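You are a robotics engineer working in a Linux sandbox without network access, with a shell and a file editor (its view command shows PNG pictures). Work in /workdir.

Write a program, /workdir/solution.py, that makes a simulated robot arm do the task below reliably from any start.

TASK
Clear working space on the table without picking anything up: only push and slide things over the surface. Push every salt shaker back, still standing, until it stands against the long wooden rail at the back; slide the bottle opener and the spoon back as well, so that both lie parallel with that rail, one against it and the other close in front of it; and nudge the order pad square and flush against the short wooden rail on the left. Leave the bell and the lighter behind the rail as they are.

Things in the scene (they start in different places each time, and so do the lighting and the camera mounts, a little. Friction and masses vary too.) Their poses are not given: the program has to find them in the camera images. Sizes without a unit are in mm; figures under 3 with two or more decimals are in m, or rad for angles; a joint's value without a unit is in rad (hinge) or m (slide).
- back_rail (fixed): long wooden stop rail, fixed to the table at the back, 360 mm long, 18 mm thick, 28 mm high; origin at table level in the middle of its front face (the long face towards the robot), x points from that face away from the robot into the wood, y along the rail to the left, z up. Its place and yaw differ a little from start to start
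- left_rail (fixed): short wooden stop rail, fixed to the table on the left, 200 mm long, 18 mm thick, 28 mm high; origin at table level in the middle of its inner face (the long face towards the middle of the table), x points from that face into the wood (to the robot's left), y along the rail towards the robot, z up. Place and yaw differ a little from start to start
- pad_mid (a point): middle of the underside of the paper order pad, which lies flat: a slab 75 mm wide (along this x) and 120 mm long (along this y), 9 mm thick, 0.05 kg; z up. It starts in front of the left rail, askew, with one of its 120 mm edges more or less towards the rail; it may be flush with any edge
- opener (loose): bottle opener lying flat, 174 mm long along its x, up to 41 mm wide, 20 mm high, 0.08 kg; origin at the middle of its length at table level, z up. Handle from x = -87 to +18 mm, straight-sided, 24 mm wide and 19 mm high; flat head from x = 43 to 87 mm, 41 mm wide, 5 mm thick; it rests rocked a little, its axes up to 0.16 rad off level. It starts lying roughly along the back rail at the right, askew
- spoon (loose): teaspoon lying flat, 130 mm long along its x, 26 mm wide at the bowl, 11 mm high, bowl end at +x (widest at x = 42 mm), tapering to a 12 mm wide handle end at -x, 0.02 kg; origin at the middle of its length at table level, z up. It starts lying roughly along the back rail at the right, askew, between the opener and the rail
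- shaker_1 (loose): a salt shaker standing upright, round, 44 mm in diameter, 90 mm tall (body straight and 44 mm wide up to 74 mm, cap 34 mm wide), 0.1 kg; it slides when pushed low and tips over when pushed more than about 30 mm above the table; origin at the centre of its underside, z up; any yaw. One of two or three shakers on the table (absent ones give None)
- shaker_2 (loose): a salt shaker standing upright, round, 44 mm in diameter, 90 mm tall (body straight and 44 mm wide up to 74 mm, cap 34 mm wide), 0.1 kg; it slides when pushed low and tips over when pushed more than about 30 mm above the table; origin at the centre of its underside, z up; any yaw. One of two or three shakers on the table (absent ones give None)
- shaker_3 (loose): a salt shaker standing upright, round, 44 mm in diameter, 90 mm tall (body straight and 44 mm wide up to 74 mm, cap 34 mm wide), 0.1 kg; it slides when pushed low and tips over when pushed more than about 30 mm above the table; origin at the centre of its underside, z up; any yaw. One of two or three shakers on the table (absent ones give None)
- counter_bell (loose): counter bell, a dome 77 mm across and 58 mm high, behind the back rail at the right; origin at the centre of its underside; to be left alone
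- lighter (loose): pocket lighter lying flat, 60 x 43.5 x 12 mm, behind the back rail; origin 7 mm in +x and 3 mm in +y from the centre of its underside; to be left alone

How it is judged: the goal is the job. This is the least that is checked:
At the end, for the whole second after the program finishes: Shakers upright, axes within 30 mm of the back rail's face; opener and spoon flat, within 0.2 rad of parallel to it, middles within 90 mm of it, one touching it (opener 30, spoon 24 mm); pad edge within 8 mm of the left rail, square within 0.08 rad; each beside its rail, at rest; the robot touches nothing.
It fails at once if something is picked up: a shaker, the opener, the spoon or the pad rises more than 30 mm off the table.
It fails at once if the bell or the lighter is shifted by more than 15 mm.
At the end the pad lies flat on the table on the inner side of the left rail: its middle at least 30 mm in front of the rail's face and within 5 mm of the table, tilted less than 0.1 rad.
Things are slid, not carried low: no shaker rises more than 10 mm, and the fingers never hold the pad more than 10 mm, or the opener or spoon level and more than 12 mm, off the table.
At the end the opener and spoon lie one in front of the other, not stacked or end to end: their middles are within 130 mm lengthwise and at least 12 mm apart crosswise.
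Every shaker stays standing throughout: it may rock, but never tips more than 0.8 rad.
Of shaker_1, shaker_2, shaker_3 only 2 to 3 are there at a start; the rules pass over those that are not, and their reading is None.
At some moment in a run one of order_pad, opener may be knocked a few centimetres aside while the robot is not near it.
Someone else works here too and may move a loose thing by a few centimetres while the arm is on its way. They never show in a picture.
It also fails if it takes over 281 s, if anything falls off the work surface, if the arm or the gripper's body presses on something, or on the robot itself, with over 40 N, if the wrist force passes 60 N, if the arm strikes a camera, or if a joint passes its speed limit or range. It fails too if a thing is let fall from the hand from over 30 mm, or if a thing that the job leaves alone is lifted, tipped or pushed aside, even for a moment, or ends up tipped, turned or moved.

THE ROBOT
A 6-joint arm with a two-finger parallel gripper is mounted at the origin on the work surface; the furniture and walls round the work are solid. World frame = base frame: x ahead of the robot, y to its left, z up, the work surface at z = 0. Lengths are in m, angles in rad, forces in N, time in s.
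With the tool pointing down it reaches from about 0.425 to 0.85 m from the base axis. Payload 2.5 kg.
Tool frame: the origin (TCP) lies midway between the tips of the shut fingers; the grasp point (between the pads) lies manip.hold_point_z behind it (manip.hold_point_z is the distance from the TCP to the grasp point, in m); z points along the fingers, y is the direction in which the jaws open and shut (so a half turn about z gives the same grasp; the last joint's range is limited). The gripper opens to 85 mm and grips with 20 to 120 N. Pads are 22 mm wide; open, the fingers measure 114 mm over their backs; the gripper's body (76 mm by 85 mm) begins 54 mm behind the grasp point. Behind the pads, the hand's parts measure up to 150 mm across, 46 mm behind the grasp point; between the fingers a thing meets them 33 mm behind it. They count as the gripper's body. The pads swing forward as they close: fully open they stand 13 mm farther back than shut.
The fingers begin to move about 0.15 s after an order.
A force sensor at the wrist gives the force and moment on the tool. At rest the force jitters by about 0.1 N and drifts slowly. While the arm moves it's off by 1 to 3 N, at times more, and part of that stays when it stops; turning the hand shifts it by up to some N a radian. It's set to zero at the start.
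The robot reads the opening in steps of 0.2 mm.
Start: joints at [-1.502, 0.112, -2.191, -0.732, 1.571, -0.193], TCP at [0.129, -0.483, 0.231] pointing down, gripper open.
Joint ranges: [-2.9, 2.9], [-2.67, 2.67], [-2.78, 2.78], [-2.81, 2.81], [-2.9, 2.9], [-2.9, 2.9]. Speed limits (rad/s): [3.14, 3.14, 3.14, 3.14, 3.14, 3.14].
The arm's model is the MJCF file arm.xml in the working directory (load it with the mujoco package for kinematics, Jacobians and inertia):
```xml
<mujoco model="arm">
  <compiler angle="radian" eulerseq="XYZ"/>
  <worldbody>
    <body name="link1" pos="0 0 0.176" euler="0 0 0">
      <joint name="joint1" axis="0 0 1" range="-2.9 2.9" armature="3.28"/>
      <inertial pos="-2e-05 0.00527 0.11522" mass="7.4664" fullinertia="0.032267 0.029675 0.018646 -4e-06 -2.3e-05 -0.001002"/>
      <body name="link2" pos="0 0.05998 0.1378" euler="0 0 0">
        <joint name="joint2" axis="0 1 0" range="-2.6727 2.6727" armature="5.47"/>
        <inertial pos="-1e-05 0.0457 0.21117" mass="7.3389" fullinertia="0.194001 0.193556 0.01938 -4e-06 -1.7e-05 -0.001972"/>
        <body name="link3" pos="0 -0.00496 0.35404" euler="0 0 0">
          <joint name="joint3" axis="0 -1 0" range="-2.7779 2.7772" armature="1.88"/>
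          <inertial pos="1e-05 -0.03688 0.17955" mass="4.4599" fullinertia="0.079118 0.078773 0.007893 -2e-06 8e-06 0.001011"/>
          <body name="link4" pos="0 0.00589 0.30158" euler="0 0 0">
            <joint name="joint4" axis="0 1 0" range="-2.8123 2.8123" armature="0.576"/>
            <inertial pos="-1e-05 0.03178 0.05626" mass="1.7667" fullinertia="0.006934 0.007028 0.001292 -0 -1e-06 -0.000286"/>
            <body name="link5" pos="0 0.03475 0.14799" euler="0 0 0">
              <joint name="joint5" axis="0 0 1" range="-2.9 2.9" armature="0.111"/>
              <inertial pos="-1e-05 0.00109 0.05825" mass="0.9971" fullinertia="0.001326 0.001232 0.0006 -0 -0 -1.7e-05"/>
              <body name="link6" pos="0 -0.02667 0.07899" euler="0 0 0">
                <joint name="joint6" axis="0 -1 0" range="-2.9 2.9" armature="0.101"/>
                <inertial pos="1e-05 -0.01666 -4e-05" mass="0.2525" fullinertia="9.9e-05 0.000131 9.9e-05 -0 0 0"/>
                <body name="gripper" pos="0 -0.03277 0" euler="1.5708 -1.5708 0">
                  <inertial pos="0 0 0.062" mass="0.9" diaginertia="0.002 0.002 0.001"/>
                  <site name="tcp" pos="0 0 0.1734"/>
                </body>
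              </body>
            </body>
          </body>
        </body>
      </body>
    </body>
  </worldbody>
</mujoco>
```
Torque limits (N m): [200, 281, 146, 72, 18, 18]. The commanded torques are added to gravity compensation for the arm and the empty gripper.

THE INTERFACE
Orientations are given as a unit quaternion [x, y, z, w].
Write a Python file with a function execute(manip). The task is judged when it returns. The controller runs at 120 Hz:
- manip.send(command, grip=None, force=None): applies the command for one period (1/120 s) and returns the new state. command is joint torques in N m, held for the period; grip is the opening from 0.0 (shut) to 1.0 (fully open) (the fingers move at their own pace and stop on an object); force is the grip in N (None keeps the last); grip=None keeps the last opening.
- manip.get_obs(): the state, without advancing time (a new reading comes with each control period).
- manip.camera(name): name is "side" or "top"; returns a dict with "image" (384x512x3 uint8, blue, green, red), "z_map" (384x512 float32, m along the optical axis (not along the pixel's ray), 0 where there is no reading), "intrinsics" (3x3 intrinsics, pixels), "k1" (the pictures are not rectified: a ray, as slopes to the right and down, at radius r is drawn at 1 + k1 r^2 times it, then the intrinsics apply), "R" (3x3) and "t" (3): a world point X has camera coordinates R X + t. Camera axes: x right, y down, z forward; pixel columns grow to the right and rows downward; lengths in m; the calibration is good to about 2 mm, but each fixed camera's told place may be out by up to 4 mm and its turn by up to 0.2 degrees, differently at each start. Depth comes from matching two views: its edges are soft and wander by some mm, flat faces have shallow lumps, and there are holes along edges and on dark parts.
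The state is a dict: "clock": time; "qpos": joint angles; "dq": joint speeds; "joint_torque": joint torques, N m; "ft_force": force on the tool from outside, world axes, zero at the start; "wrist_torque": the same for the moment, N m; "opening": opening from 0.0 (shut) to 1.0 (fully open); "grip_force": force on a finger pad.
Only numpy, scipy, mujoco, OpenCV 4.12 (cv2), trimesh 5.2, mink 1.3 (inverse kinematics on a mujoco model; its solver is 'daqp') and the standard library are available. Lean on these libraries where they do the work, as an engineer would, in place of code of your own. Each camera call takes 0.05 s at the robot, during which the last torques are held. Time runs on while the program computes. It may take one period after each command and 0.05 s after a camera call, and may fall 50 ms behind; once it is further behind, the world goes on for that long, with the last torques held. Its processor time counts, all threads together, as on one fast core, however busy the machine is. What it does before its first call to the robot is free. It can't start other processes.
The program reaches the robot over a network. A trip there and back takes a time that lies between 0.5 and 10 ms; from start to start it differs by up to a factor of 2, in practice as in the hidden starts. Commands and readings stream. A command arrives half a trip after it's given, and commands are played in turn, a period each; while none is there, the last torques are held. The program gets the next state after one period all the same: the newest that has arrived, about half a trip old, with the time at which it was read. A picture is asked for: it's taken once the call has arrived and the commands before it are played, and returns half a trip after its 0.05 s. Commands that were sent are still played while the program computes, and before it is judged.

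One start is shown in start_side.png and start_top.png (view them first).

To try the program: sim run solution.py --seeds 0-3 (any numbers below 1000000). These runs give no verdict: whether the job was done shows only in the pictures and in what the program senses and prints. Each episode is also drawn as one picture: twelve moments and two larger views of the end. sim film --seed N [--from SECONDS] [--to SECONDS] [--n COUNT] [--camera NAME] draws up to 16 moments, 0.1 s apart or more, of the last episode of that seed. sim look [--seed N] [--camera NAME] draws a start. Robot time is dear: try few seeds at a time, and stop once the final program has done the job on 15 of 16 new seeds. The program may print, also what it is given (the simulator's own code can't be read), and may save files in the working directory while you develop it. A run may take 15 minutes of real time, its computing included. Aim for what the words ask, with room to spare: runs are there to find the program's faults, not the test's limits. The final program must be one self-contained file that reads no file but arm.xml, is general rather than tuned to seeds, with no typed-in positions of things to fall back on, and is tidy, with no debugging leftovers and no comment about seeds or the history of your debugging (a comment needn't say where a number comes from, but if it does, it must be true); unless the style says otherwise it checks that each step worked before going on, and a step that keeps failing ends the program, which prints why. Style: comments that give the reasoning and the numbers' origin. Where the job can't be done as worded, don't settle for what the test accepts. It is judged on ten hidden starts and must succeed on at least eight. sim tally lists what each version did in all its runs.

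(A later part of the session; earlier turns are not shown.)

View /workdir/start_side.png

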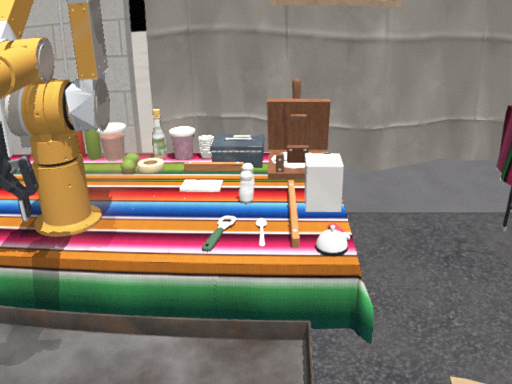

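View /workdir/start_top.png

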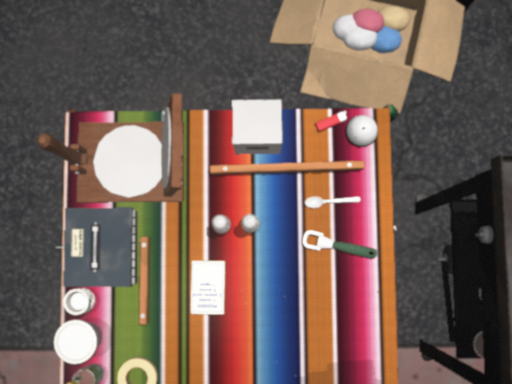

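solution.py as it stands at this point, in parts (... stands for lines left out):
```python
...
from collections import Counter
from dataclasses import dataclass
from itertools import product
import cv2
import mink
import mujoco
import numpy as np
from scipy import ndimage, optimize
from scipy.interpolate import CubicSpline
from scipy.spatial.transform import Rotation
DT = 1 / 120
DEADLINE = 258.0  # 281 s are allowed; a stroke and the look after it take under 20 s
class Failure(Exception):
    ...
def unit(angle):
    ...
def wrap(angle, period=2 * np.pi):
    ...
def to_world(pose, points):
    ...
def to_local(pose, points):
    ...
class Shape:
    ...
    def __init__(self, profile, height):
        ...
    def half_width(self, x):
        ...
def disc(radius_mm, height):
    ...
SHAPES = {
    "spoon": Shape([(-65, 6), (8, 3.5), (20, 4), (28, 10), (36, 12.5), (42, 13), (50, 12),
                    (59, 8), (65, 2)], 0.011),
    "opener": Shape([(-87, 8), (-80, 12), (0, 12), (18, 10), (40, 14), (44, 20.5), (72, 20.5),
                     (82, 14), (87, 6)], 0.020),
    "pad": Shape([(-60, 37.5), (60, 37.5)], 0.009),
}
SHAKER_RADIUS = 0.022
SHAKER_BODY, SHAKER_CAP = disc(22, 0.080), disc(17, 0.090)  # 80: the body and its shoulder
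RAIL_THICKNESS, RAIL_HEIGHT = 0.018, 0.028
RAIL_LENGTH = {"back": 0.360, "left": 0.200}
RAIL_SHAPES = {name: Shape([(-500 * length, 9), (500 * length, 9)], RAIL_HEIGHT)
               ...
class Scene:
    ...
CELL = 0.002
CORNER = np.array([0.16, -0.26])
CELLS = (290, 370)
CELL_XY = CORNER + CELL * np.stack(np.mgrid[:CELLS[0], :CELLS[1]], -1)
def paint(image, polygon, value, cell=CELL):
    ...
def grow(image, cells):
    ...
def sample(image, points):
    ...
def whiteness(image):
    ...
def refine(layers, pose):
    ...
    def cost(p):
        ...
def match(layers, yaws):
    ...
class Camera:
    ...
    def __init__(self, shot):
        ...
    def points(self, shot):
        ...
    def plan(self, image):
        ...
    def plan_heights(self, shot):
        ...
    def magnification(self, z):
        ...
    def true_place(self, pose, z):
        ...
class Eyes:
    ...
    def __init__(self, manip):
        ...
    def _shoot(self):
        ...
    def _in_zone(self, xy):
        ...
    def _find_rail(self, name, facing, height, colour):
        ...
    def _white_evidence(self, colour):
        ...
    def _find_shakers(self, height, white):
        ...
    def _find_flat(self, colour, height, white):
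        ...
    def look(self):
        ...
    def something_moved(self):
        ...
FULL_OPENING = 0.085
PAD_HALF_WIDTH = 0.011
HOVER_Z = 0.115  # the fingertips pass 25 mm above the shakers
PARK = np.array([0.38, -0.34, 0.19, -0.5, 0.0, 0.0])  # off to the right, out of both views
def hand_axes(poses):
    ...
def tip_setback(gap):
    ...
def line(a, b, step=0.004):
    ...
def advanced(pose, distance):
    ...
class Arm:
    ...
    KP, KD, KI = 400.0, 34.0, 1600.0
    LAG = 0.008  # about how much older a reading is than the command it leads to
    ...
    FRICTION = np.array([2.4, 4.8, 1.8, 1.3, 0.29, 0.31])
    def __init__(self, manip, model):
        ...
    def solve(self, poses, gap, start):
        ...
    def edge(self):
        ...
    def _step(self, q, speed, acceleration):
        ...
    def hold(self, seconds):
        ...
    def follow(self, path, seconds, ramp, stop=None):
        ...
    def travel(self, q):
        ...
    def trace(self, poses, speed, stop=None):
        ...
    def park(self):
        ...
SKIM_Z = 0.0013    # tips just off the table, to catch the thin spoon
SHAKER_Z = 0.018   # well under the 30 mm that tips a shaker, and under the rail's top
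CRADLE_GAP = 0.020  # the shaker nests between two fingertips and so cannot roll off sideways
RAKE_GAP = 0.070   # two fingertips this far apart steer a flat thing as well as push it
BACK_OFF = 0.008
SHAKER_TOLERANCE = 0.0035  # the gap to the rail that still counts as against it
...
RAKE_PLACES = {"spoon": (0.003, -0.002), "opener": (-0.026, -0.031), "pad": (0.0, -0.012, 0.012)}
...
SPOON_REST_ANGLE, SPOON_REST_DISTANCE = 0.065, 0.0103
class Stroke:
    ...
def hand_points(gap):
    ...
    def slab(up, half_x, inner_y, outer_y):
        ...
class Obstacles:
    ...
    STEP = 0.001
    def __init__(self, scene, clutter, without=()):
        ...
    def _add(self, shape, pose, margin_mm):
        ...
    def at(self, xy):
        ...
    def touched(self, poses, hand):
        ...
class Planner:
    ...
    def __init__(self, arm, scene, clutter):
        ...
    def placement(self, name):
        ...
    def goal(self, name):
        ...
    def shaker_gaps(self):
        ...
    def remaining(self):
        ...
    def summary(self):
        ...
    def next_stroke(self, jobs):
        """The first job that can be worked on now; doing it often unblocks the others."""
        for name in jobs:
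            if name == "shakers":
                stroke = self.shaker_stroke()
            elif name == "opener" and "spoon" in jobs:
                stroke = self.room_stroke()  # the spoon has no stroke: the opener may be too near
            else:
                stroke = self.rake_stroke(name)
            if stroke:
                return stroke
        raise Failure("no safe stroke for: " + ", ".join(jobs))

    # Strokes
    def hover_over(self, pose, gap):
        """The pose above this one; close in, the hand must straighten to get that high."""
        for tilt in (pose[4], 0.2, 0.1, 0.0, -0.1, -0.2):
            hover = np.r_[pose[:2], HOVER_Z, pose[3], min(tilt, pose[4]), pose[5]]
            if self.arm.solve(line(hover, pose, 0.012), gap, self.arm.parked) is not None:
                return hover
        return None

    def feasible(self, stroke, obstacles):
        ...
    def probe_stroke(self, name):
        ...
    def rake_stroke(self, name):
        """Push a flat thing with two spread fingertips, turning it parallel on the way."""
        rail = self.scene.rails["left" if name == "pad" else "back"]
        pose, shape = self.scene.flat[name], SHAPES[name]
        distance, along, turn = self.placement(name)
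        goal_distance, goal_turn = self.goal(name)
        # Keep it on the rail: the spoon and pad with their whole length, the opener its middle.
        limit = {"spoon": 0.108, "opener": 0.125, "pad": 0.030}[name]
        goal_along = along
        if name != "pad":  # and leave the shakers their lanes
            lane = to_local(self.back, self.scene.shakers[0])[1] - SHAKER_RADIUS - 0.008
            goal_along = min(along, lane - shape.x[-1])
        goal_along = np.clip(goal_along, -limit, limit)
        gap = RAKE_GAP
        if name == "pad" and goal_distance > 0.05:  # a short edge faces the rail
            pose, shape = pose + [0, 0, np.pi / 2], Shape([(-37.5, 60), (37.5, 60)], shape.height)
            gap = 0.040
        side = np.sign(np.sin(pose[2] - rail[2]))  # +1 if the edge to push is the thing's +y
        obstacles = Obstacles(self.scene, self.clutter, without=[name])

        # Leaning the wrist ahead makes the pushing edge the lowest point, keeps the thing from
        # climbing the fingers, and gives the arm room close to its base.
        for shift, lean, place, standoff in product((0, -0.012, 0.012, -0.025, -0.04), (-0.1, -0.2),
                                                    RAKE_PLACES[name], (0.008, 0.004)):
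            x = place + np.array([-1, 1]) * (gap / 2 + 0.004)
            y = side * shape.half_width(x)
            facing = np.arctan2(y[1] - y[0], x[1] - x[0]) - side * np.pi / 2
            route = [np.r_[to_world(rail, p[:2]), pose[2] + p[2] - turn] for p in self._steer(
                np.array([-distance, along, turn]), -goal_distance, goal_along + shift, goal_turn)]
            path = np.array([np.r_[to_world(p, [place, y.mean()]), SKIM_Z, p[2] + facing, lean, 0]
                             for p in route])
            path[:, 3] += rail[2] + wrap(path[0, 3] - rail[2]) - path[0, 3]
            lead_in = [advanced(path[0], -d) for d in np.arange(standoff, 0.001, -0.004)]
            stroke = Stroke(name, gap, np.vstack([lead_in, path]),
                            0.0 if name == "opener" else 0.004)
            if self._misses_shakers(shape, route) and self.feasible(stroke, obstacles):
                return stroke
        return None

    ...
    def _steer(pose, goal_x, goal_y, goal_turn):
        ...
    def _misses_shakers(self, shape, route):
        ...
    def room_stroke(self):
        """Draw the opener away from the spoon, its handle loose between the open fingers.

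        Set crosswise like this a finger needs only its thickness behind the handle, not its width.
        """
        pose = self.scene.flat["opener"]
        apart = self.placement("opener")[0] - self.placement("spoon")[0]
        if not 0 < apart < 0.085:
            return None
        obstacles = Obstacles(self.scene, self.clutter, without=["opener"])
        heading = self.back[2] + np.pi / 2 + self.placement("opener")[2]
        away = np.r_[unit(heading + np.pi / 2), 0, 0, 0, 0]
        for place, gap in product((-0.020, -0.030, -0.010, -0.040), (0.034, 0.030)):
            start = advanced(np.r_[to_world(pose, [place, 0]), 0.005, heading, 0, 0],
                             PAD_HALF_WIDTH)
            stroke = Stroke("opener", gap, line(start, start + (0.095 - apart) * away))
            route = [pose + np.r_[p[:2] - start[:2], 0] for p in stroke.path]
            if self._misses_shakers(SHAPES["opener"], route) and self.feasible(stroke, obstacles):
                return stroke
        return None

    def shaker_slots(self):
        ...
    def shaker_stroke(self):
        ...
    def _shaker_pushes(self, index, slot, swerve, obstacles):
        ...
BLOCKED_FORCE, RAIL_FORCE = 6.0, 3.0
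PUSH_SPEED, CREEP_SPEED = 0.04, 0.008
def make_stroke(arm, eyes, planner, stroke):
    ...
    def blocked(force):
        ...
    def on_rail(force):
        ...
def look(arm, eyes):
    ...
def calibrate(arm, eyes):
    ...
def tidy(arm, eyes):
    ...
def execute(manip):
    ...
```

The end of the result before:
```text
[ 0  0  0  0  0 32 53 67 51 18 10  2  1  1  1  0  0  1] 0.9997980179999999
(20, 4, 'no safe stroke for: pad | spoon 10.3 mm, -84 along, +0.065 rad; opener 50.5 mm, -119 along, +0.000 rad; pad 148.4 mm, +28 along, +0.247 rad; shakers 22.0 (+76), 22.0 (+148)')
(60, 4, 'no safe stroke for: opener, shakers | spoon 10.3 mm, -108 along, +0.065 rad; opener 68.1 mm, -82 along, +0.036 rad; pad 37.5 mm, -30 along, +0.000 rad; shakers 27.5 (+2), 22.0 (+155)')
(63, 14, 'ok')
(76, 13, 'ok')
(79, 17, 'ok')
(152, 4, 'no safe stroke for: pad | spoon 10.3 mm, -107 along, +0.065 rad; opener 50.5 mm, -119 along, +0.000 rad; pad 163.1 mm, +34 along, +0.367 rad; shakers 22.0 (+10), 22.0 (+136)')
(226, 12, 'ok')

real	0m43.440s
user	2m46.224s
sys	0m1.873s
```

```bash
cd /workdir; python - <<'E'
s=open('solution.py').read()
s=s.replace('''        for shift, lean, place, standoff in product((0, -0.012, 0.012, -0.025, -0.04), (-0.1, -0.2),
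                                                    RAKE_PLACES[name], (0.008, 0.004)):''','''        for lean, shift, place, standoff in product((-0.1, -0.2, -0.35), (0, -0.012, 0.012, -0.03),
                                                    RAKE_PLACES[name], (0.008, 0.004)):''')
s=s.replace('''        for tilt in (pose[4], 0.2, 0.1, 0.0, -0.1, -0.2):
            hover = np.r_[pose[:2], HOVER_Z, pose[3], min(tilt, pose[4]), pose[5]]
''','''        for tilt in pose[4] - np.arange(0, 0.45, 0.1):
            hover = np.r_[pose[:2], HOVER_Z, pose[3], tilt, pose[5]]
''')
s=s.replace('''        for name in jobs:
            if name == "shakers":
                stroke = self.shaker_stroke()
            elif name == "opener" and "spoon" in jobs:
                stroke = self.room_stroke()  # the spoon has no stroke: the opener may be too near
            else:
                stroke = self.rake_stroke(name)
            if stroke:
                return stroke
        raise Failure("no safe stroke for: " + ", ".join(jobs))
''','''        for name in jobs:
            if name == "opener" and "spoon" in jobs:
                continue  # it would shut the spoon in
            stroke = self.shaker_stroke() if name == "shakers" else self.rake_stroke(name)
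            if stroke:
                return stroke
        # All is blocked, as when the opener has been knocked against the spoon or a shaker.
        stroke = self.room_stroke() if set(jobs) != {"pad"} else None
        if not stroke:
            raise Failure("no safe stroke for: " + ", ".join(jobs))
        return stroke
''')
s=s.replace('''"""Draw the opener away from the spoon, its handle''','''"""Draw the opener 35 mm away from the rail, its handle''')
s=s.replace('''        apart = self.placement("opener")[0] - self.placement("spoon")[0]
        if not 0 < apart < 0.085:
            return None
''','')
s=s.replace("start + (0.095 - apart) * away","start + 0.035 * away")
s=s.replace('''        for place, gap in product((-0.020, -0.030, -0.010, -0.040), (0.034, 0.030)):''','''        for place, gap in product((-0.020, -0.030, -0.010, -0.040), (0.034, 0.030)):''')
open('solution.py','w').write(s)
E
export OMP_NUM_THREADS=1 OPENBLAS_NUM_THREADS=1; for i in 20 60 152 79; do python mc.py $i | cut -c1-170| tail -12; done; cat solution.py tail.py > dev.py; time sim run dev.py --seeds 2,18
```

```text
spoon 27.8 mm, -84 along, -0.185 rad; opener 160.4 mm, -119 along, +0.028 rad; pad 124.4 mm, +7 along, +0.343 rad; shakers 98.4 (+76), 123.6 (+148)
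    spoon [ 0.54  -0.029  0.001 -0.095 -0.1    0.   ] [ 0.565 -0.032  0.001  0.155 -0.1    0.   ] 0.004
spoon 10.3 mm, -84 along, +0.065 rad; opener 160.4 mm, -119 along, +0.028 rad; pad 124.4 mm, +7 along, +0.343 rad; shakers 98.4 (+76), 123.6 (+148)
    opener [ 0.404 -0.094  0.001 -0.002 -0.1    0.   ] [ 0.521 -0.095  0.001 -0.03  -0.1    0.   ] 0.0
spoon 10.3 mm, -84 along, +0.065 rad; opener 50.5 mm, -119 along, +0.000 rad; pad 148.4 mm, +28 along, +0.247 rad; shakers 98.4 (+76), 123.6 (+148)
    pad [ 0.323  0.18   0.001  1.851 -0.1    0.   ] [ 0.308  0.294  0.001  1.604 -0.1    0.   ] 0.004
spoon 10.3 mm, -84 along, +0.065 rad; opener 50.5 mm, -119 along, +0.000 rad; pad 37.5 mm, +28 along, +0.000 rad; shakers 98.4 (+76), 123.6 (+148)
    shakers [ 0.459  0.126  0.018 -0.012  0.42   0.18 ] [ 0.544  0.125  0.018 -0.012  0.42   0.18 ] 0.005
spoon 10.3 mm, -84 along, +0.065 rad; opener 50.5 mm, -119 along, +0.000 rad; pad 37.5 mm, +28 along, +0.000 rad; shakers 22.0 (+76), 123.6 (+148)
    shakers [ 0.435  0.199  0.018 -0.012  0.42   0.   ] [ 0.545  0.198  0.018 -0.012  0.42   0.   ] 0.005
spoon 10.3 mm, -84 along, +0.065 rad; opener 50.5 mm, -119 along, +0.000 rad; pad 37.5 mm, +28 along, +0.000 rad; shakers 22.0 (+76), 22.0 (+148)
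(20, 5, 'ok', 0.07210770099999997)
spoon 10.3 mm, -108 along, +0.065 rad; opener 68.1 mm, -82 along, +0.036 rad; pad 132.4 mm, -32 along, +0.063 rad; shakers 27.5 (+2), 87.7 (+155)
    pad [ 0.357  0.191  0.001  1.6   -0.1    0.   ] [ 0.355  0.294  0.001  1.537 -0.1    0.   ] 0.004
spoon 10.3 mm, -108 along, +0.065 rad; opener 68.1 mm, -82 along, +0.036 rad; pad 37.5 mm, -30 along, +0.000 rad; shakers 27.5 (+2), 87.7 (+155)
    shakers [0.469 0.203 0.018 0.01  0.42  0.   ] [0.544 0.204 0.018 0.01  0.42  0.   ] 0.005
spoon 10.3 mm, -108 along, +0.065 rad; opener 68.1 mm, -82 along, +0.036 rad; pad 37.5 mm, -30 along, +0.000 rad; shakers 27.5 (+2), 22.0 (+155)
    opener [ 0.52  -0.042  0.005  1.616  0.     0.   ] [ 0.485 -0.043  0.005  1.616  0.     0.   ] 0.0
spoon 10.3 mm, -108 along, +0.065 rad; opener 103.1 mm, -83 along, +0.036 rad; pad 37.5 mm, -30 along, +0.000 rad; shakers 27.5 (+2), 22.0 (+155)
    shakers [0.538 0.033 0.018 0.71  0.42  0.   ] [0.55  0.043 0.018 0.71  0.42  0.   ] 0.005
spoon 10.3 mm, -108 along, +0.065 rad; opener 103.1 mm, -83 along, +0.036 rad; pad 37.5 mm, -30 along, +0.000 rad; shakers 22.0 (+7), 22.0 (+155)
    opener [ 0.466 -0.061  0.001  0.027 -0.1    0.   ] [ 0.526 -0.076  0.001 -0.009 -0.1    0.   ] 0.0
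spoon 10.3 mm, -108 along, +0.065 rad; opener 50.5 mm, -99 along, +0.000 rad; pad 37.5 mm, -30 along, +0.000 rad; shakers 22.0 (+7), 22.0 (+155)
(60, 7, 'ok', 0.12803736700000012)
spoon 59.7 mm, -107 along, -0.035 rad; opener 160.4 mm, -119 along, +0.028 rad; pad 124.4 mm, +7 along, +0.343 rad; shakers 88.1 (+10), 50.9 (+136)
    spoon [ 0.507 -0.054  0.001  0.055 -0.1    0.   ] [ 0.564 -0.056  0.001  0.155 -0.1    0.   ] 0.004
spoon 10.3 mm, -107 along, +0.065 rad; opener 160.4 mm, -119 along, +0.028 rad; pad 163.1 mm, +34 along, +0.367 rad; shakers 88.1 (+10), 50.9 (+136)
    opener [ 0.404 -0.094  0.001 -0.002 -0.1    0.   ] [ 0.521 -0.095  0.001 -0.03  -0.1    0.   ] 0.0
spoon 10.3 mm, -107 along, +0.065 rad; opener 50.5 mm, -119 along, +0.000 rad; pad 163.1 mm, +34 along, +0.367 rad; shakers 88.1 (+10), 50.9 (+136)
    pad [ 0.321  0.168  0.001  1.971 -0.2    0.   ] [ 0.306  0.294  0.001  1.604 -0.2    0.   ] 0.004
spoon 10.3 mm, -107 along, +0.065 rad; opener 50.5 mm, -119 along, +0.000 rad; pad 37.5 mm, +30 along, +0.000 rad; shakers 88.1 (+10), 50.9 (+136)
    shakers [ 0.468  0.06   0.018 -0.012  0.42   0.   ] [ 0.544  0.059  0.018 -0.012  0.42   0.   ] 0.005
spoon 10.3 mm, -107 along, +0.065 rad; opener 50.5 mm, -119 along, +0.000 rad; pad 37.5 mm, +30 along, +0.000 rad; shakers 22.0 (+10), 50.9 (+136)
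    shakers [ 0.507  0.187  0.018 -0.012  0.42   0.   ] [ 0.545  0.186  0.018 -0.012  0.42   0.   ] 0.005
spoon 10.3 mm, -107 along, +0.065 rad; opener 50.5 mm, -119 along, +0.000 rad; pad 37.5 mm, +30 along, +0.000 rad; shakers 22.0 (+10), 22.0 (+136)
(152, 5, 'ok', 0.120752725)
spoon 70.7 mm, -123 along, -0.198 rad; opener 124.0 mm, -112 along, +0.079 rad; pad 37.5 mm, -18 along, +0.000 rad; shakers 22.0 (+10), 41.9 (+83), 95.2 (+142)
    shakers [ 0.464  0.2    0.018  0.039  0.42  -0.18 ] [ 0.546  0.204  0.018  0.039  0.42  -0.18 ] 0.005
spoon 70.7 mm, -123 along, -0.198 rad; opener 104.1 mm, -95 along, +0.008 rad; pad 37.5 mm, -18 along, +0.000 rad; shakers 22.0 (+10), 41.9 (+83), 22.0 (+144)
    shakers [ 0.517  0.147  0.018 -0.14   0.42   0.   ] [ 0.546  0.143  0.018 -0.14   0.42   0.   ] 0.005
spoon 70.7 mm, -123 along, -0.198 rad; opener 104.1 mm, -95 along, +0.008 rad; pad 37.5 mm, -18 along, +0.000 rad; shakers 22.0 (+10), 22.0 (+80), 22.0 (+144)
    opener [ 0.484 -0.044  0.005  1.58   0.     0.   ] [ 0.449 -0.044  0.005  1.58   0.     0.   ] 0.0
spoon 70.7 mm, -123 along, -0.198 rad; opener 139.1 mm, -95 along, +0.008 rad; pad 37.5 mm, -18 along, +0.000 rad; shakers 22.0 (+10), 22.0 (+80), 22.0 (+144)
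    spoon [ 0.501 -0.058  0.001 -0.095 -0.1    0.   ] [ 0.568 -0.046  0.001  0.168 -0.1    0.   ] 0.004
spoon 10.3 mm, -108 along, +0.065 rad; opener 139.1 mm, -95 along, +0.008 rad; pad 37.5 mm, -18 along, +0.000 rad; shakers 22.0 (+10), 22.0 (+80), 22.0 (+144)
    opener [ 0.43  -0.061  0.001 -0.01  -0.1    0.   ] [ 0.526 -0.073  0.001 -0.018 -0.1    0.   ] 0.0
spoon 10.3 mm, -108 along, +0.065 rad; opener 50.5 mm, -107 along, +0.000 rad; pad 37.5 mm, -18 along, +0.000 rad; shakers 22.0 (+10), 22.0 (+80), 22.0 (+144)
(79, 8, 'ok', 0.52023975)
seed 2: stopped at 139.02 s: the program stopped with an error, or used up its computing time (139.02 s, 13.72 s of it while the program computed)
  peaks (forces smoothed over 0.04 s; joint_speed as a share of its limit): {'wrist_N': 4.81, 'joint_speed': 0.43}; upsets: ['order_pad was moved 19 mm at 14.2 s', 'opener knocked at 55.0 s']
  printed:
    Traceback (most recent call last):
      File "/workdir/dev.py", line 986, in execute
        pickle.dump((np.array(log), shots), open(f, 'wb'))
        ~~~~~~~~~~~^^^^^^^^^^^^^^^^^^^^^^^^^^^^^^^^^^^^^^^
    OSError: [Errno 27] File too large
     10.2 s  back rail: met the rail
     15.3 s  left rail: something was moved
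     27.8 s  left rail: met the rail
    camera error -3.5, -1.0 mm
     30.4 s  spoon 53.9 mm, -115 along, -0.153 rad; opener 158.5 mm, -127 along, +0.112 rad; pad 116.6 mm, -9 along, -0.272 rad; shakers 107.5 (+14), 113.3 (+82), 130.2 (+143)
     40.0 s  spoon: met the rail
     41.4 s  spoon 10.2 mm, -107 along, +0.066 rad; opener 158.4 mm, -127 along, +0.114 rad; pad 116.5 mm, -9 along, -0.274 rad; shakers 107.5 (+14), 113.3 (+82), 130.2 (+143)
     51.4 s  opener: pushed
     52.6 s  spoon 10.2 mm, -107 along, +0.066 rad; opener 51.4 mm, -125 along, +0.026 rad; pad 116.6 mm, -9 along, -0.278 rad; shakers 107.5 (+14), 113.3 (+82), 130.2 (+143)
     55.8 s  pad: something was moved
     58.1 s  spoon 10.2 mm, -107 along, +0.066 rad; opener 85.8 mm, -94 along, +0.079 rad; pad 116.7 mm, -9 along, -0.269 rad; shakers 107.3 (+13), 113.3 (+82), 130.2 (+143)
     66.4 s  opener: pushed
     67.7 s  spoon 10.2 mm, -107 along, +0.066 rad; opener 52.2 mm, -101 along, +0.041 rad; pad 116.5 mm, -9 along, -0.273 rad; shakers 107.5 (+14), 113.5 (+82), 130.2 (+143)
     79.1 s  pad: met the rail
     81.5 s  spoon 10.2 mm, -107 along, +0.066 rad; opener 52.2 mm, -101 along, +0.042 rad; pad 37.5 mm, -8 along, +0.008 rad; shakers 107.5 (+14), 113.5 (+82), 130.2 (+143)
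     93.4 s  shakers: met the rail
     95.3 s  spoon 10.2 mm, -107 along, +0.066 rad; opener 52.2 mm, -101 along, +0.042 rad; pad 37.2 mm, -8 along, +0.005 rad; shakers 21.3 (+13), 113.3 (+82), 130.2 (+143)
    105.7 s  shakers: pushed
    107.9 s  spoon 10.2 mm, -107 along, +0.066 rad; opener 52.2 mm, -101 along, +0.042 rad; pad 37.1 mm, -8 along, +0.000 rad; shakers 21.4 (+13), 112.9 (+82), 44.3 (+146)
    120.4 s  shakers: met the rail
    122.5 s  spoon 10.2 mm, -107 along, +0.066 rad; opener 52.2 mm, -101 along, +0.042 rad; pad 37.2 mm, -8 along, +0.013 rad; shakers 21.6 (+14), 21.9 (+80), 44.3 (+146)
    132.6 s  shakers: met the rail
    134.6 s  spoon 10.2 mm, -107 along, +0.066 rad; opener 52.2 mm, -101 along, +0.042 rad; pad 37.2 mm, -8 along, +0.001 rad; shakers 21.4 (+14), 21.8 (+81), 21.3 (+147)
    138.9 s  spoon 10.2 mm, -107 along, +0.066 rad; opener 52.2 mm, -101 along, +0.042 rad; pad 37.3 mm, -8 along, +0.010 rad; shakers 21.6 (+14), 21.8 (+81), 21.3 (+147)
    done: everything is in place
    data/r14_1539.pkl
seed 18: ran (125.01 s, 12.68 s of it while the program computed)
  peaks (forces smoothed over 0.04 s; joint_speed as a share of its limit): {'wrist_N': 4.38, 'joint_speed': 0.43}; upsets: ['order_pad knocked at 8.0 s', 'order_pad was moved 35 mm at 14.5 s']
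  printed:
     10.6 s  back rail: met the rail
     15.7 s  left rail: something was moved
     27.8 s  left rail: met the rail
    camera error -0.7, -3.8 mm
     30.4 s  spoon 59.1 mm, -119 along, +0.122 rad; opener 145.8 mm, -128 along, -0.250 rad; pad 152.9 mm, +8 along, +0.216 rad; shakers 127.1 (+9), 74.3 (+74), 97.2 (+144)
     40.1 s  spoon: met the rail
     41.5 s  spoon 9.9 mm, -107 along, +0.067 rad; opener 145.7 mm, -128 along, -0.251 rad; pad 152.7 mm, +7 along, +0.214 rad; shakers 127.1 (+9), 74.3 (+74), 97.2 (+144)
     51.3 s  opener: pushed
     52.6 s  spoon 9.9 mm, -107 along, +0.066 rad; opener 51.6 mm, -125 along, +0.018 rad; pad 152.8 mm, +8 along, +0.215 rad; shakers 127.1 (+9), 74.3 (+74), 97.2 (+144)
     64.7 s  pad: met the rail
     67.1 s  spoon 9.9 mm, -107 along, +0.066 rad; opener 51.5 mm, -125 along, +0.021 rad; pad 36.1 mm, +8 along, -0.009 rad; shakers 127.1 (+9), 74.3 (+74), 97.3 (+144)
     77.5 s  shakers: pushed
     79.4 s  spoon 9.9 mm, -107 along, +0.066 rad; opener 51.6 mm, -125 along, +0.019 rad; pad 36.1 mm, +8 along, -0.009 rad; shakers 32.9 (+7), 74.3 (+74), 97.2 (+144)
     89.4 s  shakers: met the rail
     91.6 s  spoon 9.9 mm, -107 along, +0.066 rad; opener 51.6 mm, -125 along, +0.018 rad; pad 36.2 mm, +8 along, -0.009 rad; shakers 22.0 (+6), 74.3 (+74), 97.3 (+144)
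    102.7 s  shakers: met the rail
    104.8 s  spoon 9.9 mm, -107 along, +0.066 rad; opener 51.5 mm, -125 along, +0.019 rad; pad 36.6 mm, +9 along, +0.001 rad; shakers 22.0 (+6), 21.7 (+73), 97.2 (+144)
    116.3 s  shakers: met the rail
    118.3 s  spoon 9.9 mm, -107 along, +0.066 rad; opener 51.6 mm, -126 along, +0.021 rad; pad 36.6 mm, +8 along, +0.000 rad; shakers 22.0 (+6), 21.6 (+73), 21.1 (+146)
    122.5 s  spoon 9.9 mm, -107 along, +0.066 rad; opener 51.6 mm, -125 along, +0.020 rad; pad 36.7 mm, +8 along, +0.001 rad; shakers 22.0 (+6), 21.6 (+73), 21.1 (+146)
    done: everything is in place
    data/r13_1540.pkl
seed 2 drawn, picture: /workdir/pics/film_16_2.png
seed 18 drawn, picture: /workdir/pics/film_16_18.png
2 run

real	2m15.381s
user	0m0.021s
sys	0m0.009s
```

View /workdir/pics/film_16_2.png

```bash
cd /workdir; ls -la data | tail -3; sim film --seed 2 --from 84 --to 93 --n 12 --camera side; cat > an2.py <<'E'
import pickle,sys,numpy as np,mujoco
np.set_printoptions(precision=1,suppress=True,linewidth=200)
L,sh=pickle.load(open(sys.argv[1],'rb'))
m=mujoco.MjModel.from_xml_path('arm.xml');d=mujoco.MjData(m)
def fk(q):d.qpos[:]=q;mujoco.mj_kinematics(m,d);return d.site_xpos[0].copy()
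P=np.array([fk(r[1:7]) for r in L])*1e3;T=np.array([fk(r[11:17]) for r in L])*1e3
a,b=map(float,sys.argv[2:4]);st=int(sys.argv[4])
for i in np.flatnonzero((L[:,0]>a)&(L[:,0]<b))[::st]:print('%.2f'%L[i,0],P[i],(P-T)[i],L[i,7:10],'%.1f'%(L[i,10]*85))
E
python an2.py data/r13_1540.pkl 30 41 18; python an2.py data/r13_1540.pkl 104 117 24
```

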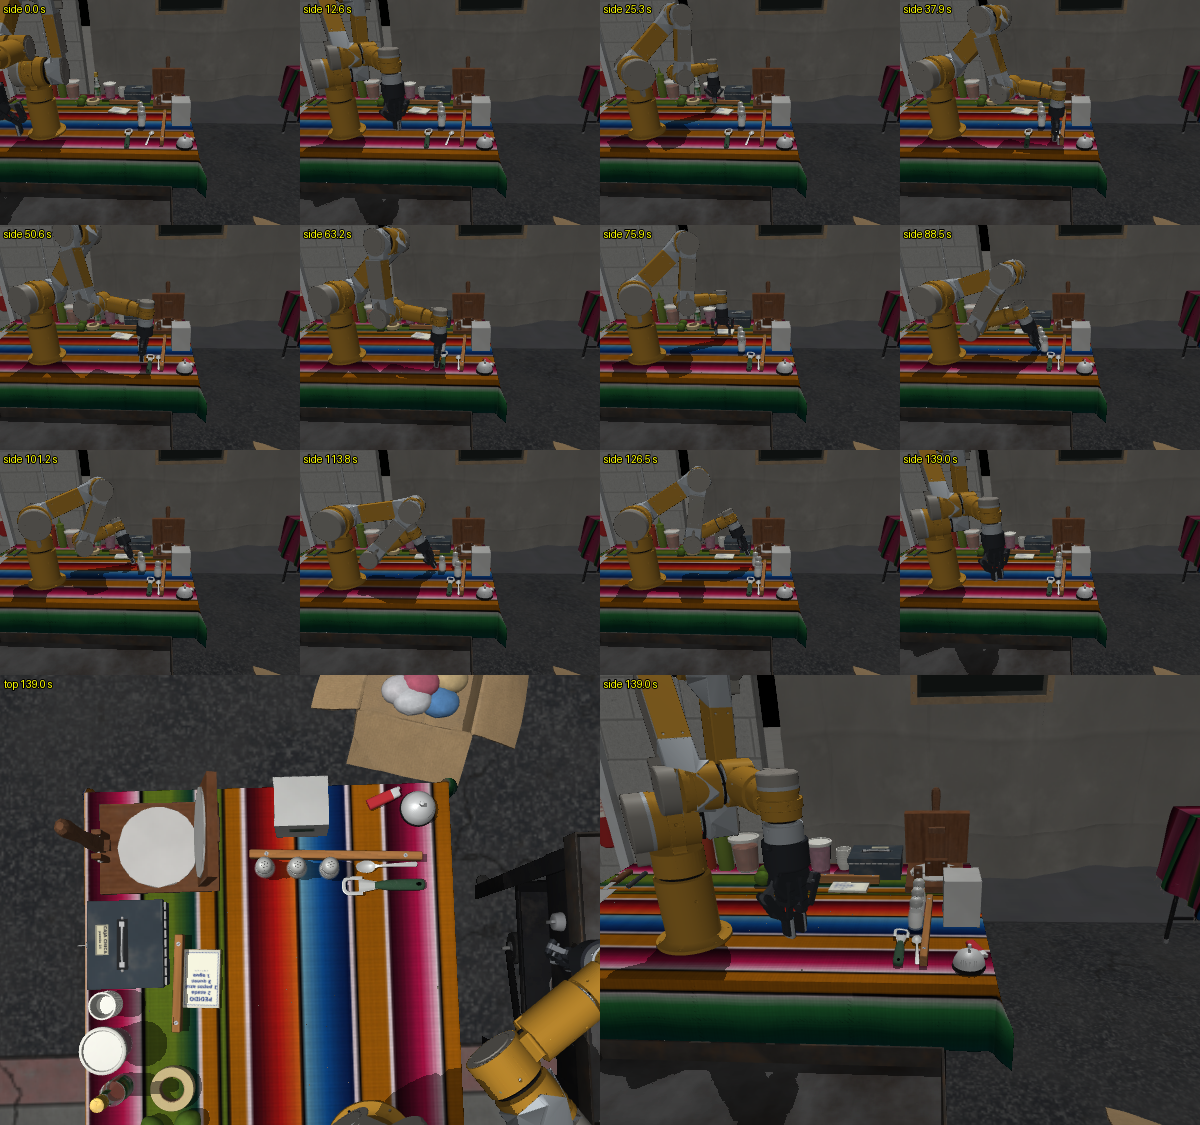

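```text
-rw-r--r-- 1 agent agent 64699967 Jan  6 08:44 r13_1540.pkl
-rw-r--r-- 1 agent agent 67108864 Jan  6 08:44 r14_1539.pkl
-rw-r--r-- 1 agent agent 11549358 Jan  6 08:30 t1.pkl
picture: /workdir/pics/part_0_2.png
30.01 [ 371.8 -332.9  189.7] [-0.6 -0.5  0. ] [ 0.6 -0.3 -0. ] 0.0
30.16 [ 370.  -334.9  189.8] [-0.4 -0.2 -0.2] [-0.1 -0.4 -0. ] 0.0
30.31 [ 370.  -334.8  189.8] [-0.3 -0.1 -0.2] [-0.  -0.4 -0.1] 0.0
31.51 [ 370.1 -334.8  189.8] [-0.4 -0.2 -0.2] [-0.3 -0.7  0.1] 0.0
31.66 [ 377.6 -326.7  187.1] [ 0.8  1.3 -0.6] [-0.5 -1.6  0.2] 6.0
31.81 [ 403.4 -297.   177.1] [ 2.2  2.9 -1. ] [-1.6 -2.1  0.3] 28.2
31.96 [ 441.8 -240.   159.2] [ 2.3  4.1 -1.3] [-0.1 -0.9  2.1] 50.3
32.11 [ 475.5 -166.8  137.9] [ 1.3  4.  -1.2] [ 2.9  1.1 -0.3] 69.7
32.26 [ 493.5 -103.   120.1] [ 0.4  2.5 -0.7] [ 0.3  1.6 -1.2] 70.0
32.41 [499.5 -68.1 110.7] [ 0.2  0.7 -0.1] [ 0.1  0.9 -0.2] 70.0
32.56 [500.5 -59.7 108.3] [0.1 0.1 0. ] [ 0.3 -0.1 -0.5] 70.0
32.71 [500.5 -59.7 108.4] [ 0.1 -0.   0.1] [ 0.2 -0.4 -0.1] 70.0
32.96 [500.7 -59.8 108.2] [ 0.3 -0.   0.2] [ 0.4 -0.3  0.7] 70.0
33.11 [500.1 -59.6  99.5] [-0.3  0.1 -1.2] [ 0.3 -0.1 -0.4] 70.0
33.26 [500.4 -59.7  89.6] [-0.   0.  -0.6] [ 0.1 -0.5  0.4] 70.0
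33.41 [500.4 -59.7  79.1] [-0.   0.  -0.6] [ 0.3 -0.8  0.2] 70.0
33.56 [500.4 -59.7  68.7] [ 0.  -0.  -0.5] [ 0.6  0.  -0.2] 70.0
33.71 [500.6 -59.8  58.2] [ 0.2 -0.  -0.5] [ 0.6  0.  -0. ] 70.0
33.86 [500.2 -59.7  47.5] [-0.2  0.1 -0.7] [ 0.6 -0.6  0.3] 70.0
34.01 [500.1 -59.6  37. ] [-0.3  0.1 -0.7] [ 0.3 -0.1  0.1] 70.0
34.16 [500.3 -59.7  26.6] [-0.1  0.1 -0.6] [ 0.3 -0.3  0.6] 70.0
34.31 [500.3 -59.7  19.8] [-0.1  0.  -0. ] [ 0.2 -0.4 -0.3] 70.0
34.46 [500.5 -59.7  19.3] [0.1 0.  0.1] [ 0.6 -0.5  0.6] 70.0
34.61 [500.3 -59.7  14.9] [-0.1  0.  -0.5] [-0.  -0.6 -0. ] 70.0
34.76 [500.4 -59.7  10.6] [ 0.  -0.  -0.3] [-0.2 -0.5  0.2] 70.0
34.91 [500.3 -59.9   6.1] [-0.1 -0.2 -0.3] [ 0.2 -0.9  0. ] 70.0
35.06 [500.4 -59.9   1.6] [-0.  -0.2 -0.2] [ 0.7 -0.5 -0.1] 70.0
35.21 [500.3 -59.9  -2.9] [-0.1 -0.2 -0.3] [ 0.3 -0.6  0.2] 70.0
35.36 [500.3 -59.9  -5.3] [-0.1 -0.2  0.1] [ 0.2 -0.7  0. ] 70.0
35.51 [500.4 -59.9  -5.3] [-0.  -0.2  0.1] [ 0.1 -0.7  0.2] 70.0
35.77 [502.  -59.2  -5. ] [0.7 0.2 0.4] [-0.5 -1.   0.2] 70.0
35.92 [507.6 -58.2  -5.4] [0.8 0.5 0. ] [ 0.3 -1.  -0.3] 70.0
36.07 [513.2 -55.8  -5.5] [ 0.5  0.2 -0.1] [ 0.2 -0.4  0.3] 70.0
36.22 [518.9 -54.3  -5.4] [ 0.4  0.4 -0. ] [ 0.2 -0.1 -0.1] 70.0
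36.37 [524.7 -53.   -5.4] [ 0.4  0.4 -0. ] [-0.1 -0.4 -0.1] 70.0
36.52 [530.5 -51.7  -5.4] [ 0.4  0.3 -0. ] [-0.2  0.   0.4] 70.0
36.67 [536.3 -50.5  -5.4] [ 0.3  0.2 -0. ] [ 0.  -0.4  0.3] 70.0
36.82 [542.1 -49.4  -5.4] [0.3 0.1 0. ] [-0.3 -0.5  0.1] 70.0
36.97 [547.8 -48.8  -5.4] [ 0.3  0.  -0. ] [ 0.3 -0.3  0.2] 70.0
37.12 [549.9 -48.9  -5.4] [-0.1 -0.2  0. ] [ 0.2 -0.5  0.3] 70.0
37.27 [549.9 -48.8  -5.4] [-0.2 -0.1 -0. ] [ 0.1 -0.5  0. ] 70.0
37.42 [550.5 -49.   -5.2] [ 0.1 -0.3  0.2] [-0.  -0.5  0.1] 70.0
37.57 [551.6 -48.8  -5.4] [ 0.1 -0.1 -0. ] [ 0.  -0.5  0.2] 70.0
37.72 [552.8 -48.7  -5.4] [ 0.1 -0.1 -0. ] [-0.2 -0.5 -0.1] 70.0
37.87 [554.  -48.7  -5.4] [ 0.1 -0.1  0. ] [-0.3 -0.6  0.2] 70.0
38.02 [555.1 -48.6  -5.4] [ 0.1 -0.1  0. ] [-0.1 -0.5  0.1] 70.0
38.17 [556.1 -48.6  -5.6] [-0.2 -0.1 -0.2] [-1.6 -0.3  0.4] 70.0
38.32 [556.  -48.4  -5.9] [-0.1  0.1 -0. ] [-0.6 -0.5  0.1] 70.0
38.47 [552.5 -48.8  -6.5] [-0.5  0.1 -0.6] [ 0.1 -0.8 -0.2] 70.0
38.62 [548.8 -49.4  -6.2] [-0.2  0.  -0.3] [-0.2 -0.8 -0.4] 70.0
38.77 [548.4 -49.4  -6. ] [ 0.   0.1 -0.3] [ 0.4 -0.7 -0.5] 70.0
38.92 [549.1 -49.6   5.1] [ 0.8 -0.   1.8] [ 0.3 -0.5  0.1] 70.0
39.07 [548.5 -49.4  19.1] [0.1 0.1 0.9] [ 1.  -0.2 -0.4] 70.0
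39.22 [548.4 -49.4  34.1] [0.1 0.1 0.8] [-0.3 -0.1 -0.2] 70.0
39.37 [548.4 -49.4  49.1] [0.1 0.2 0.8] [-0.6 -1.2  0.4] 70.0
39.52 [548.4 -49.4  64.1] [0.  0.2 0.9] [ 0.6 -0.8  0.3] 70.0
39.67 [548.1 -49.5  79. ] [-0.3  0.1  0.8] [0.1 0.1 0.2] 70.0
39.82 [548.2 -49.5  94.1] [-0.1 -0.   0.8] [ 0.4 -0.5 -0.2] 70.0
39.97 [548.6 -49.6 107.2] [ 0.3 -0.   0.8] [ 0.6 -1.   1.5] 70.0
40.12 [547.7 -49.7 107.5] [-0.6 -0.  -0.8] [ 0.4  0.5 -0.6] 70.0
40.27 [546.  -62.2 112.1] [-0.  -2.1  0.9] [ 0.1  0.7 -0.4] 70.0
40.42 [ 534.1 -103.   122.9] [-1.  -3.7  1.2] [ 1.5  1.3 -1.3] 70.0
40.57 [ 506.  -170.9  141.4] [-2.  -4.5  1.4] [ 1.2 -0.2 -0.8] 70.0
40.72 [ 460.7 -243.5  161.7] [-2.6 -3.6  1.1] [ 1.  -1.1  0.3] 70.0
40.87 [ 413.  -297.7  178. ] [-2.  -1.8  0.6] [-0.6 -1.5 -0.3] 70.0
104.01 [ 437.3 -285.9  172.2] [-2.3 -1.9  0.5] [-0.6 -0.4  2.2] 20.1
104.21 [ 393.4 -320.4  183.9] [-1.5 -0.8  0.2] [-0.4 -1.6 -0.7] 20.1
104.41 [ 373.2 -332.8  189. ] [-0.7 -0.2 -0.1] [-0.8 -0.9  0.5] 20.1
104.61 [ 370.  -334.5  189.7] [-0.3  0.2 -0.3] [-0.1 -0.4  0. ] 20.1
104.81 [ 370.  -334.5  189.7] [-0.3  0.2 -0.3] [-0.1 -0.4  0.1] 20.1
106.11 [ 373.1 -332.8  189.5] [0.6 0.3 0.1] [-0.8 -1.1  0.4] 20.1
106.31 [ 390.2 -318.9  184. ] [ 1.3  1.1 -0.4] [-1.7 -1.8 -0. ] 20.1
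106.51 [ 428.6 -280.3  171.6] [ 1.9  2.4 -0.9] [-0.5 -1.1  0.5] 20.1
106.71 [ 479.1 -206.4  153.7] [ 1.9  3.9 -1. ] [ 0.4 -2.1  0.7] 20.1
106.91 [517.5 -99.  135.2] [ 0.9  4.9 -0.8] [ 2.6 -0.5 -0.6] 20.1
107.11 [524.8  18.7 121.3] [-0.4  4.6 -0.4] [ 0.8  1.4 -0.9] 20.1
107.31 [505.7 115.8 114. ] [-1.   3.3 -0. ] [-1.1 -0.2 -0.1] 20.1
107.51 [481.  176.3 111.5] [-0.9  1.8  0.2] [-1.   0.3  0.2] 20.1
107.71 [466.8 202.7 111. ] [-0.4  0.7  0.3] [-0.1 -0.3 -0.1] 20.1
107.91 [463.7 208.  110.9] [-0.   0.3  0.3] [ 0.1 -0.3 -0.2] 20.1
108.11 [463.8 207.9 110.9] [0.  0.2 0.3] [-0.  -0.6 -0.1] 20.1
108.41 [463.4 207.9 105.5] [-0.3  0.2 -1. ] [ 0.5 -0.3  0.5] 20.1
108.61 [463.6 207.9  91.8] [-0.2  0.2 -0.7] [-0.  -0.2  0.5] 20.1
108.81 [463.6 207.9  78. ] [-0.1  0.2 -0.6] [-0.2  0.1 -0.2] 20.1
109.01 [463.6 207.9  64. ] [-0.1  0.2 -0.5] [ 0.1 -0.5 -0.4] 20.1
109.21 [463.7 207.8  50. ] [-0.1  0.1 -0.6] [-0.3 -1.   0.4] 20.1
109.41 [463.7 207.7  39. ] [-0.  -0.  -0.1] [-0.1 -0.5 -0.7] 20.1
109.61 [463.7 207.6  37.1] [-0.  -0.1 -0.3] [-0.1 -0.6  0.4] 20.1
109.81 [463.8 207.7  31.3] [ 0.  -0.  -0.3] [ 0.1 -0.7  0.1] 20.1
110.01 [463.8 207.7  25.4] [ 0.  -0.  -0.2] [ 0.2 -0.7  0.2] 20.1
110.21 [463.8 207.7  19.4] [ 0.  -0.  -0.2] [ 0.2 -0.3  0.1] 20.1
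110.41 [463.7 207.6  14. ] [-0.  -0.  -0.1] [ 0.  -0.2 -0. ] 20.1
110.61 [463.8 207.6  13.8] [ 0.1 -0.   0.2] [-0.  -0.5  0.2] 20.1
110.91 [466.4 207.   13.8] [ 0.6 -0.6  0.1] [-0.  -0.7 -0.1] 20.1
111.11 [474.2 206.8  13.8] [ 0.5 -0.4  0.1] [-0.3 -0.3 -0.1] 20.1
111.31 [482.  206.8  13.6] [ 0.3 -0.1  0. ] [-0.9 -0.3  0. ] 20.1
111.51 [490.1 206.5  13.7] [ 0.4 -0.   0. ] [-0.4 -0.4  0.1] 20.1
111.71 [498.  206.2  13.6] [ 0.3 -0.  -0. ] [-0.4 -0.7  0.5] 20.1
111.91 [506.1 205.9  13.6] [0.4 0.  0. ] [-0.1 -0.7  0.2] 20.1
112.11 [514.  205.5  13.6] [ 0.3 -0.   0. ] [ 0.2 -0.4  0.1] 20.1
112.31 [522.  205.1  13.6] [ 0.4 -0.   0. ] [-0.1 -0.1 -0.1] 20.1
112.51 [530.  204.8  13.6] [ 0.3 -0.  -0. ] [-0.4 -0.8  0.1] 20.1
112.71 [537.9 204.4  13.6] [ 0.3 -0.   0. ] [ 0.4 -0.2  0.2] 20.1
112.91 [539.7 204.4  13.5] [-0.2 -0.  -0.1] [-0.3 -0.3  0.1] 20.1
113.11 [539.8 204.4  13.5] [-0.1 -0.  -0.1] [-0.6 -0.6  0.3] 20.1
113.31 [541.6 204.2  13.6] [ 0.2 -0.1 -0. ] [-0.1 -0.5  0.4] 20.1
113.51 [543.1 204.   13.6] [ 0.1 -0.3 -0. ] [-0.1 -0.5 -0.2] 20.1
113.71 [544.7 203.9  13.6] [ 0.1 -0.3  0. ] [-0.  -0.4 -0.2] 20.1
113.91 [546.3 203.8  13.6] [ 0.1 -0.3  0. ] [ 0.  -0.5 -0.1] 20.1
114.11 [547.8 204.1  13.6] [0.1 0.1 0. ] [-0.3 -0.5  0.3] 20.1
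114.31 [549.5 204.   13.6] [0.1 0.  0. ] [ 0.  -0.5 -0.1] 20.1
114.51 [551.  203.9  13.6] [ 0.1  0.  -0. ] [-0.3 -0.5 -0. ] 20.1
114.71 [551.5 204.1  13.4] [ 0.  -0.1 -0. ] [-1.8 -0.4  1. ] 20.1
114.91 [546.5 204.7  13.3] [-0.2  0.4 -0. ] [ 0.4 -0.7 -0.3] 20.1
115.11 [543.9 204.9  13.5] [0.2 0.5 0.1] [ 0.1 -0.8  0.1] 20.1
115.31 [543.9 205.   25. ] [0.2 0.5 1.6] [-0.2 -0.4  0.6] 20.1
115.51 [543.6 204.9  44.2] [0.  0.5 0.8] [ 0.3 -0.7  0. ] 20.1
115.71 [543.6 204.9  64.2] [-0.   0.5  0.8] [ 0.5 -1.8  0.4] 20.1
115.91 [543.7 204.5  84.3] [ 0.  -0.   0.9] [ 0.2 -0.7 -0.1] 20.1
116.11 [543.7 204.5 104.2] [ 0.  -0.   0.9] [-0.2 -0.9 -0.1] 20.1
116.31 [543.4 204.4 109.9] [-0.2 -0.1 -0.7] [ 0.2 -0.4 -0.2] 20.1
116.51 [546.6 196.5 111.7] [ 0.2 -0.6  0.3] [-0.6  0.1  0.1] 20.1
116.71 [559.9 153.8 116.4] [ 1.  -4.   0.8] [-0.6  0.8 -0.1] 20.1
116.91 [573.8  65.7 126. ] [ 0.3 -5.4  0.9] [-0.2  2.  -0.3] 20.1
```

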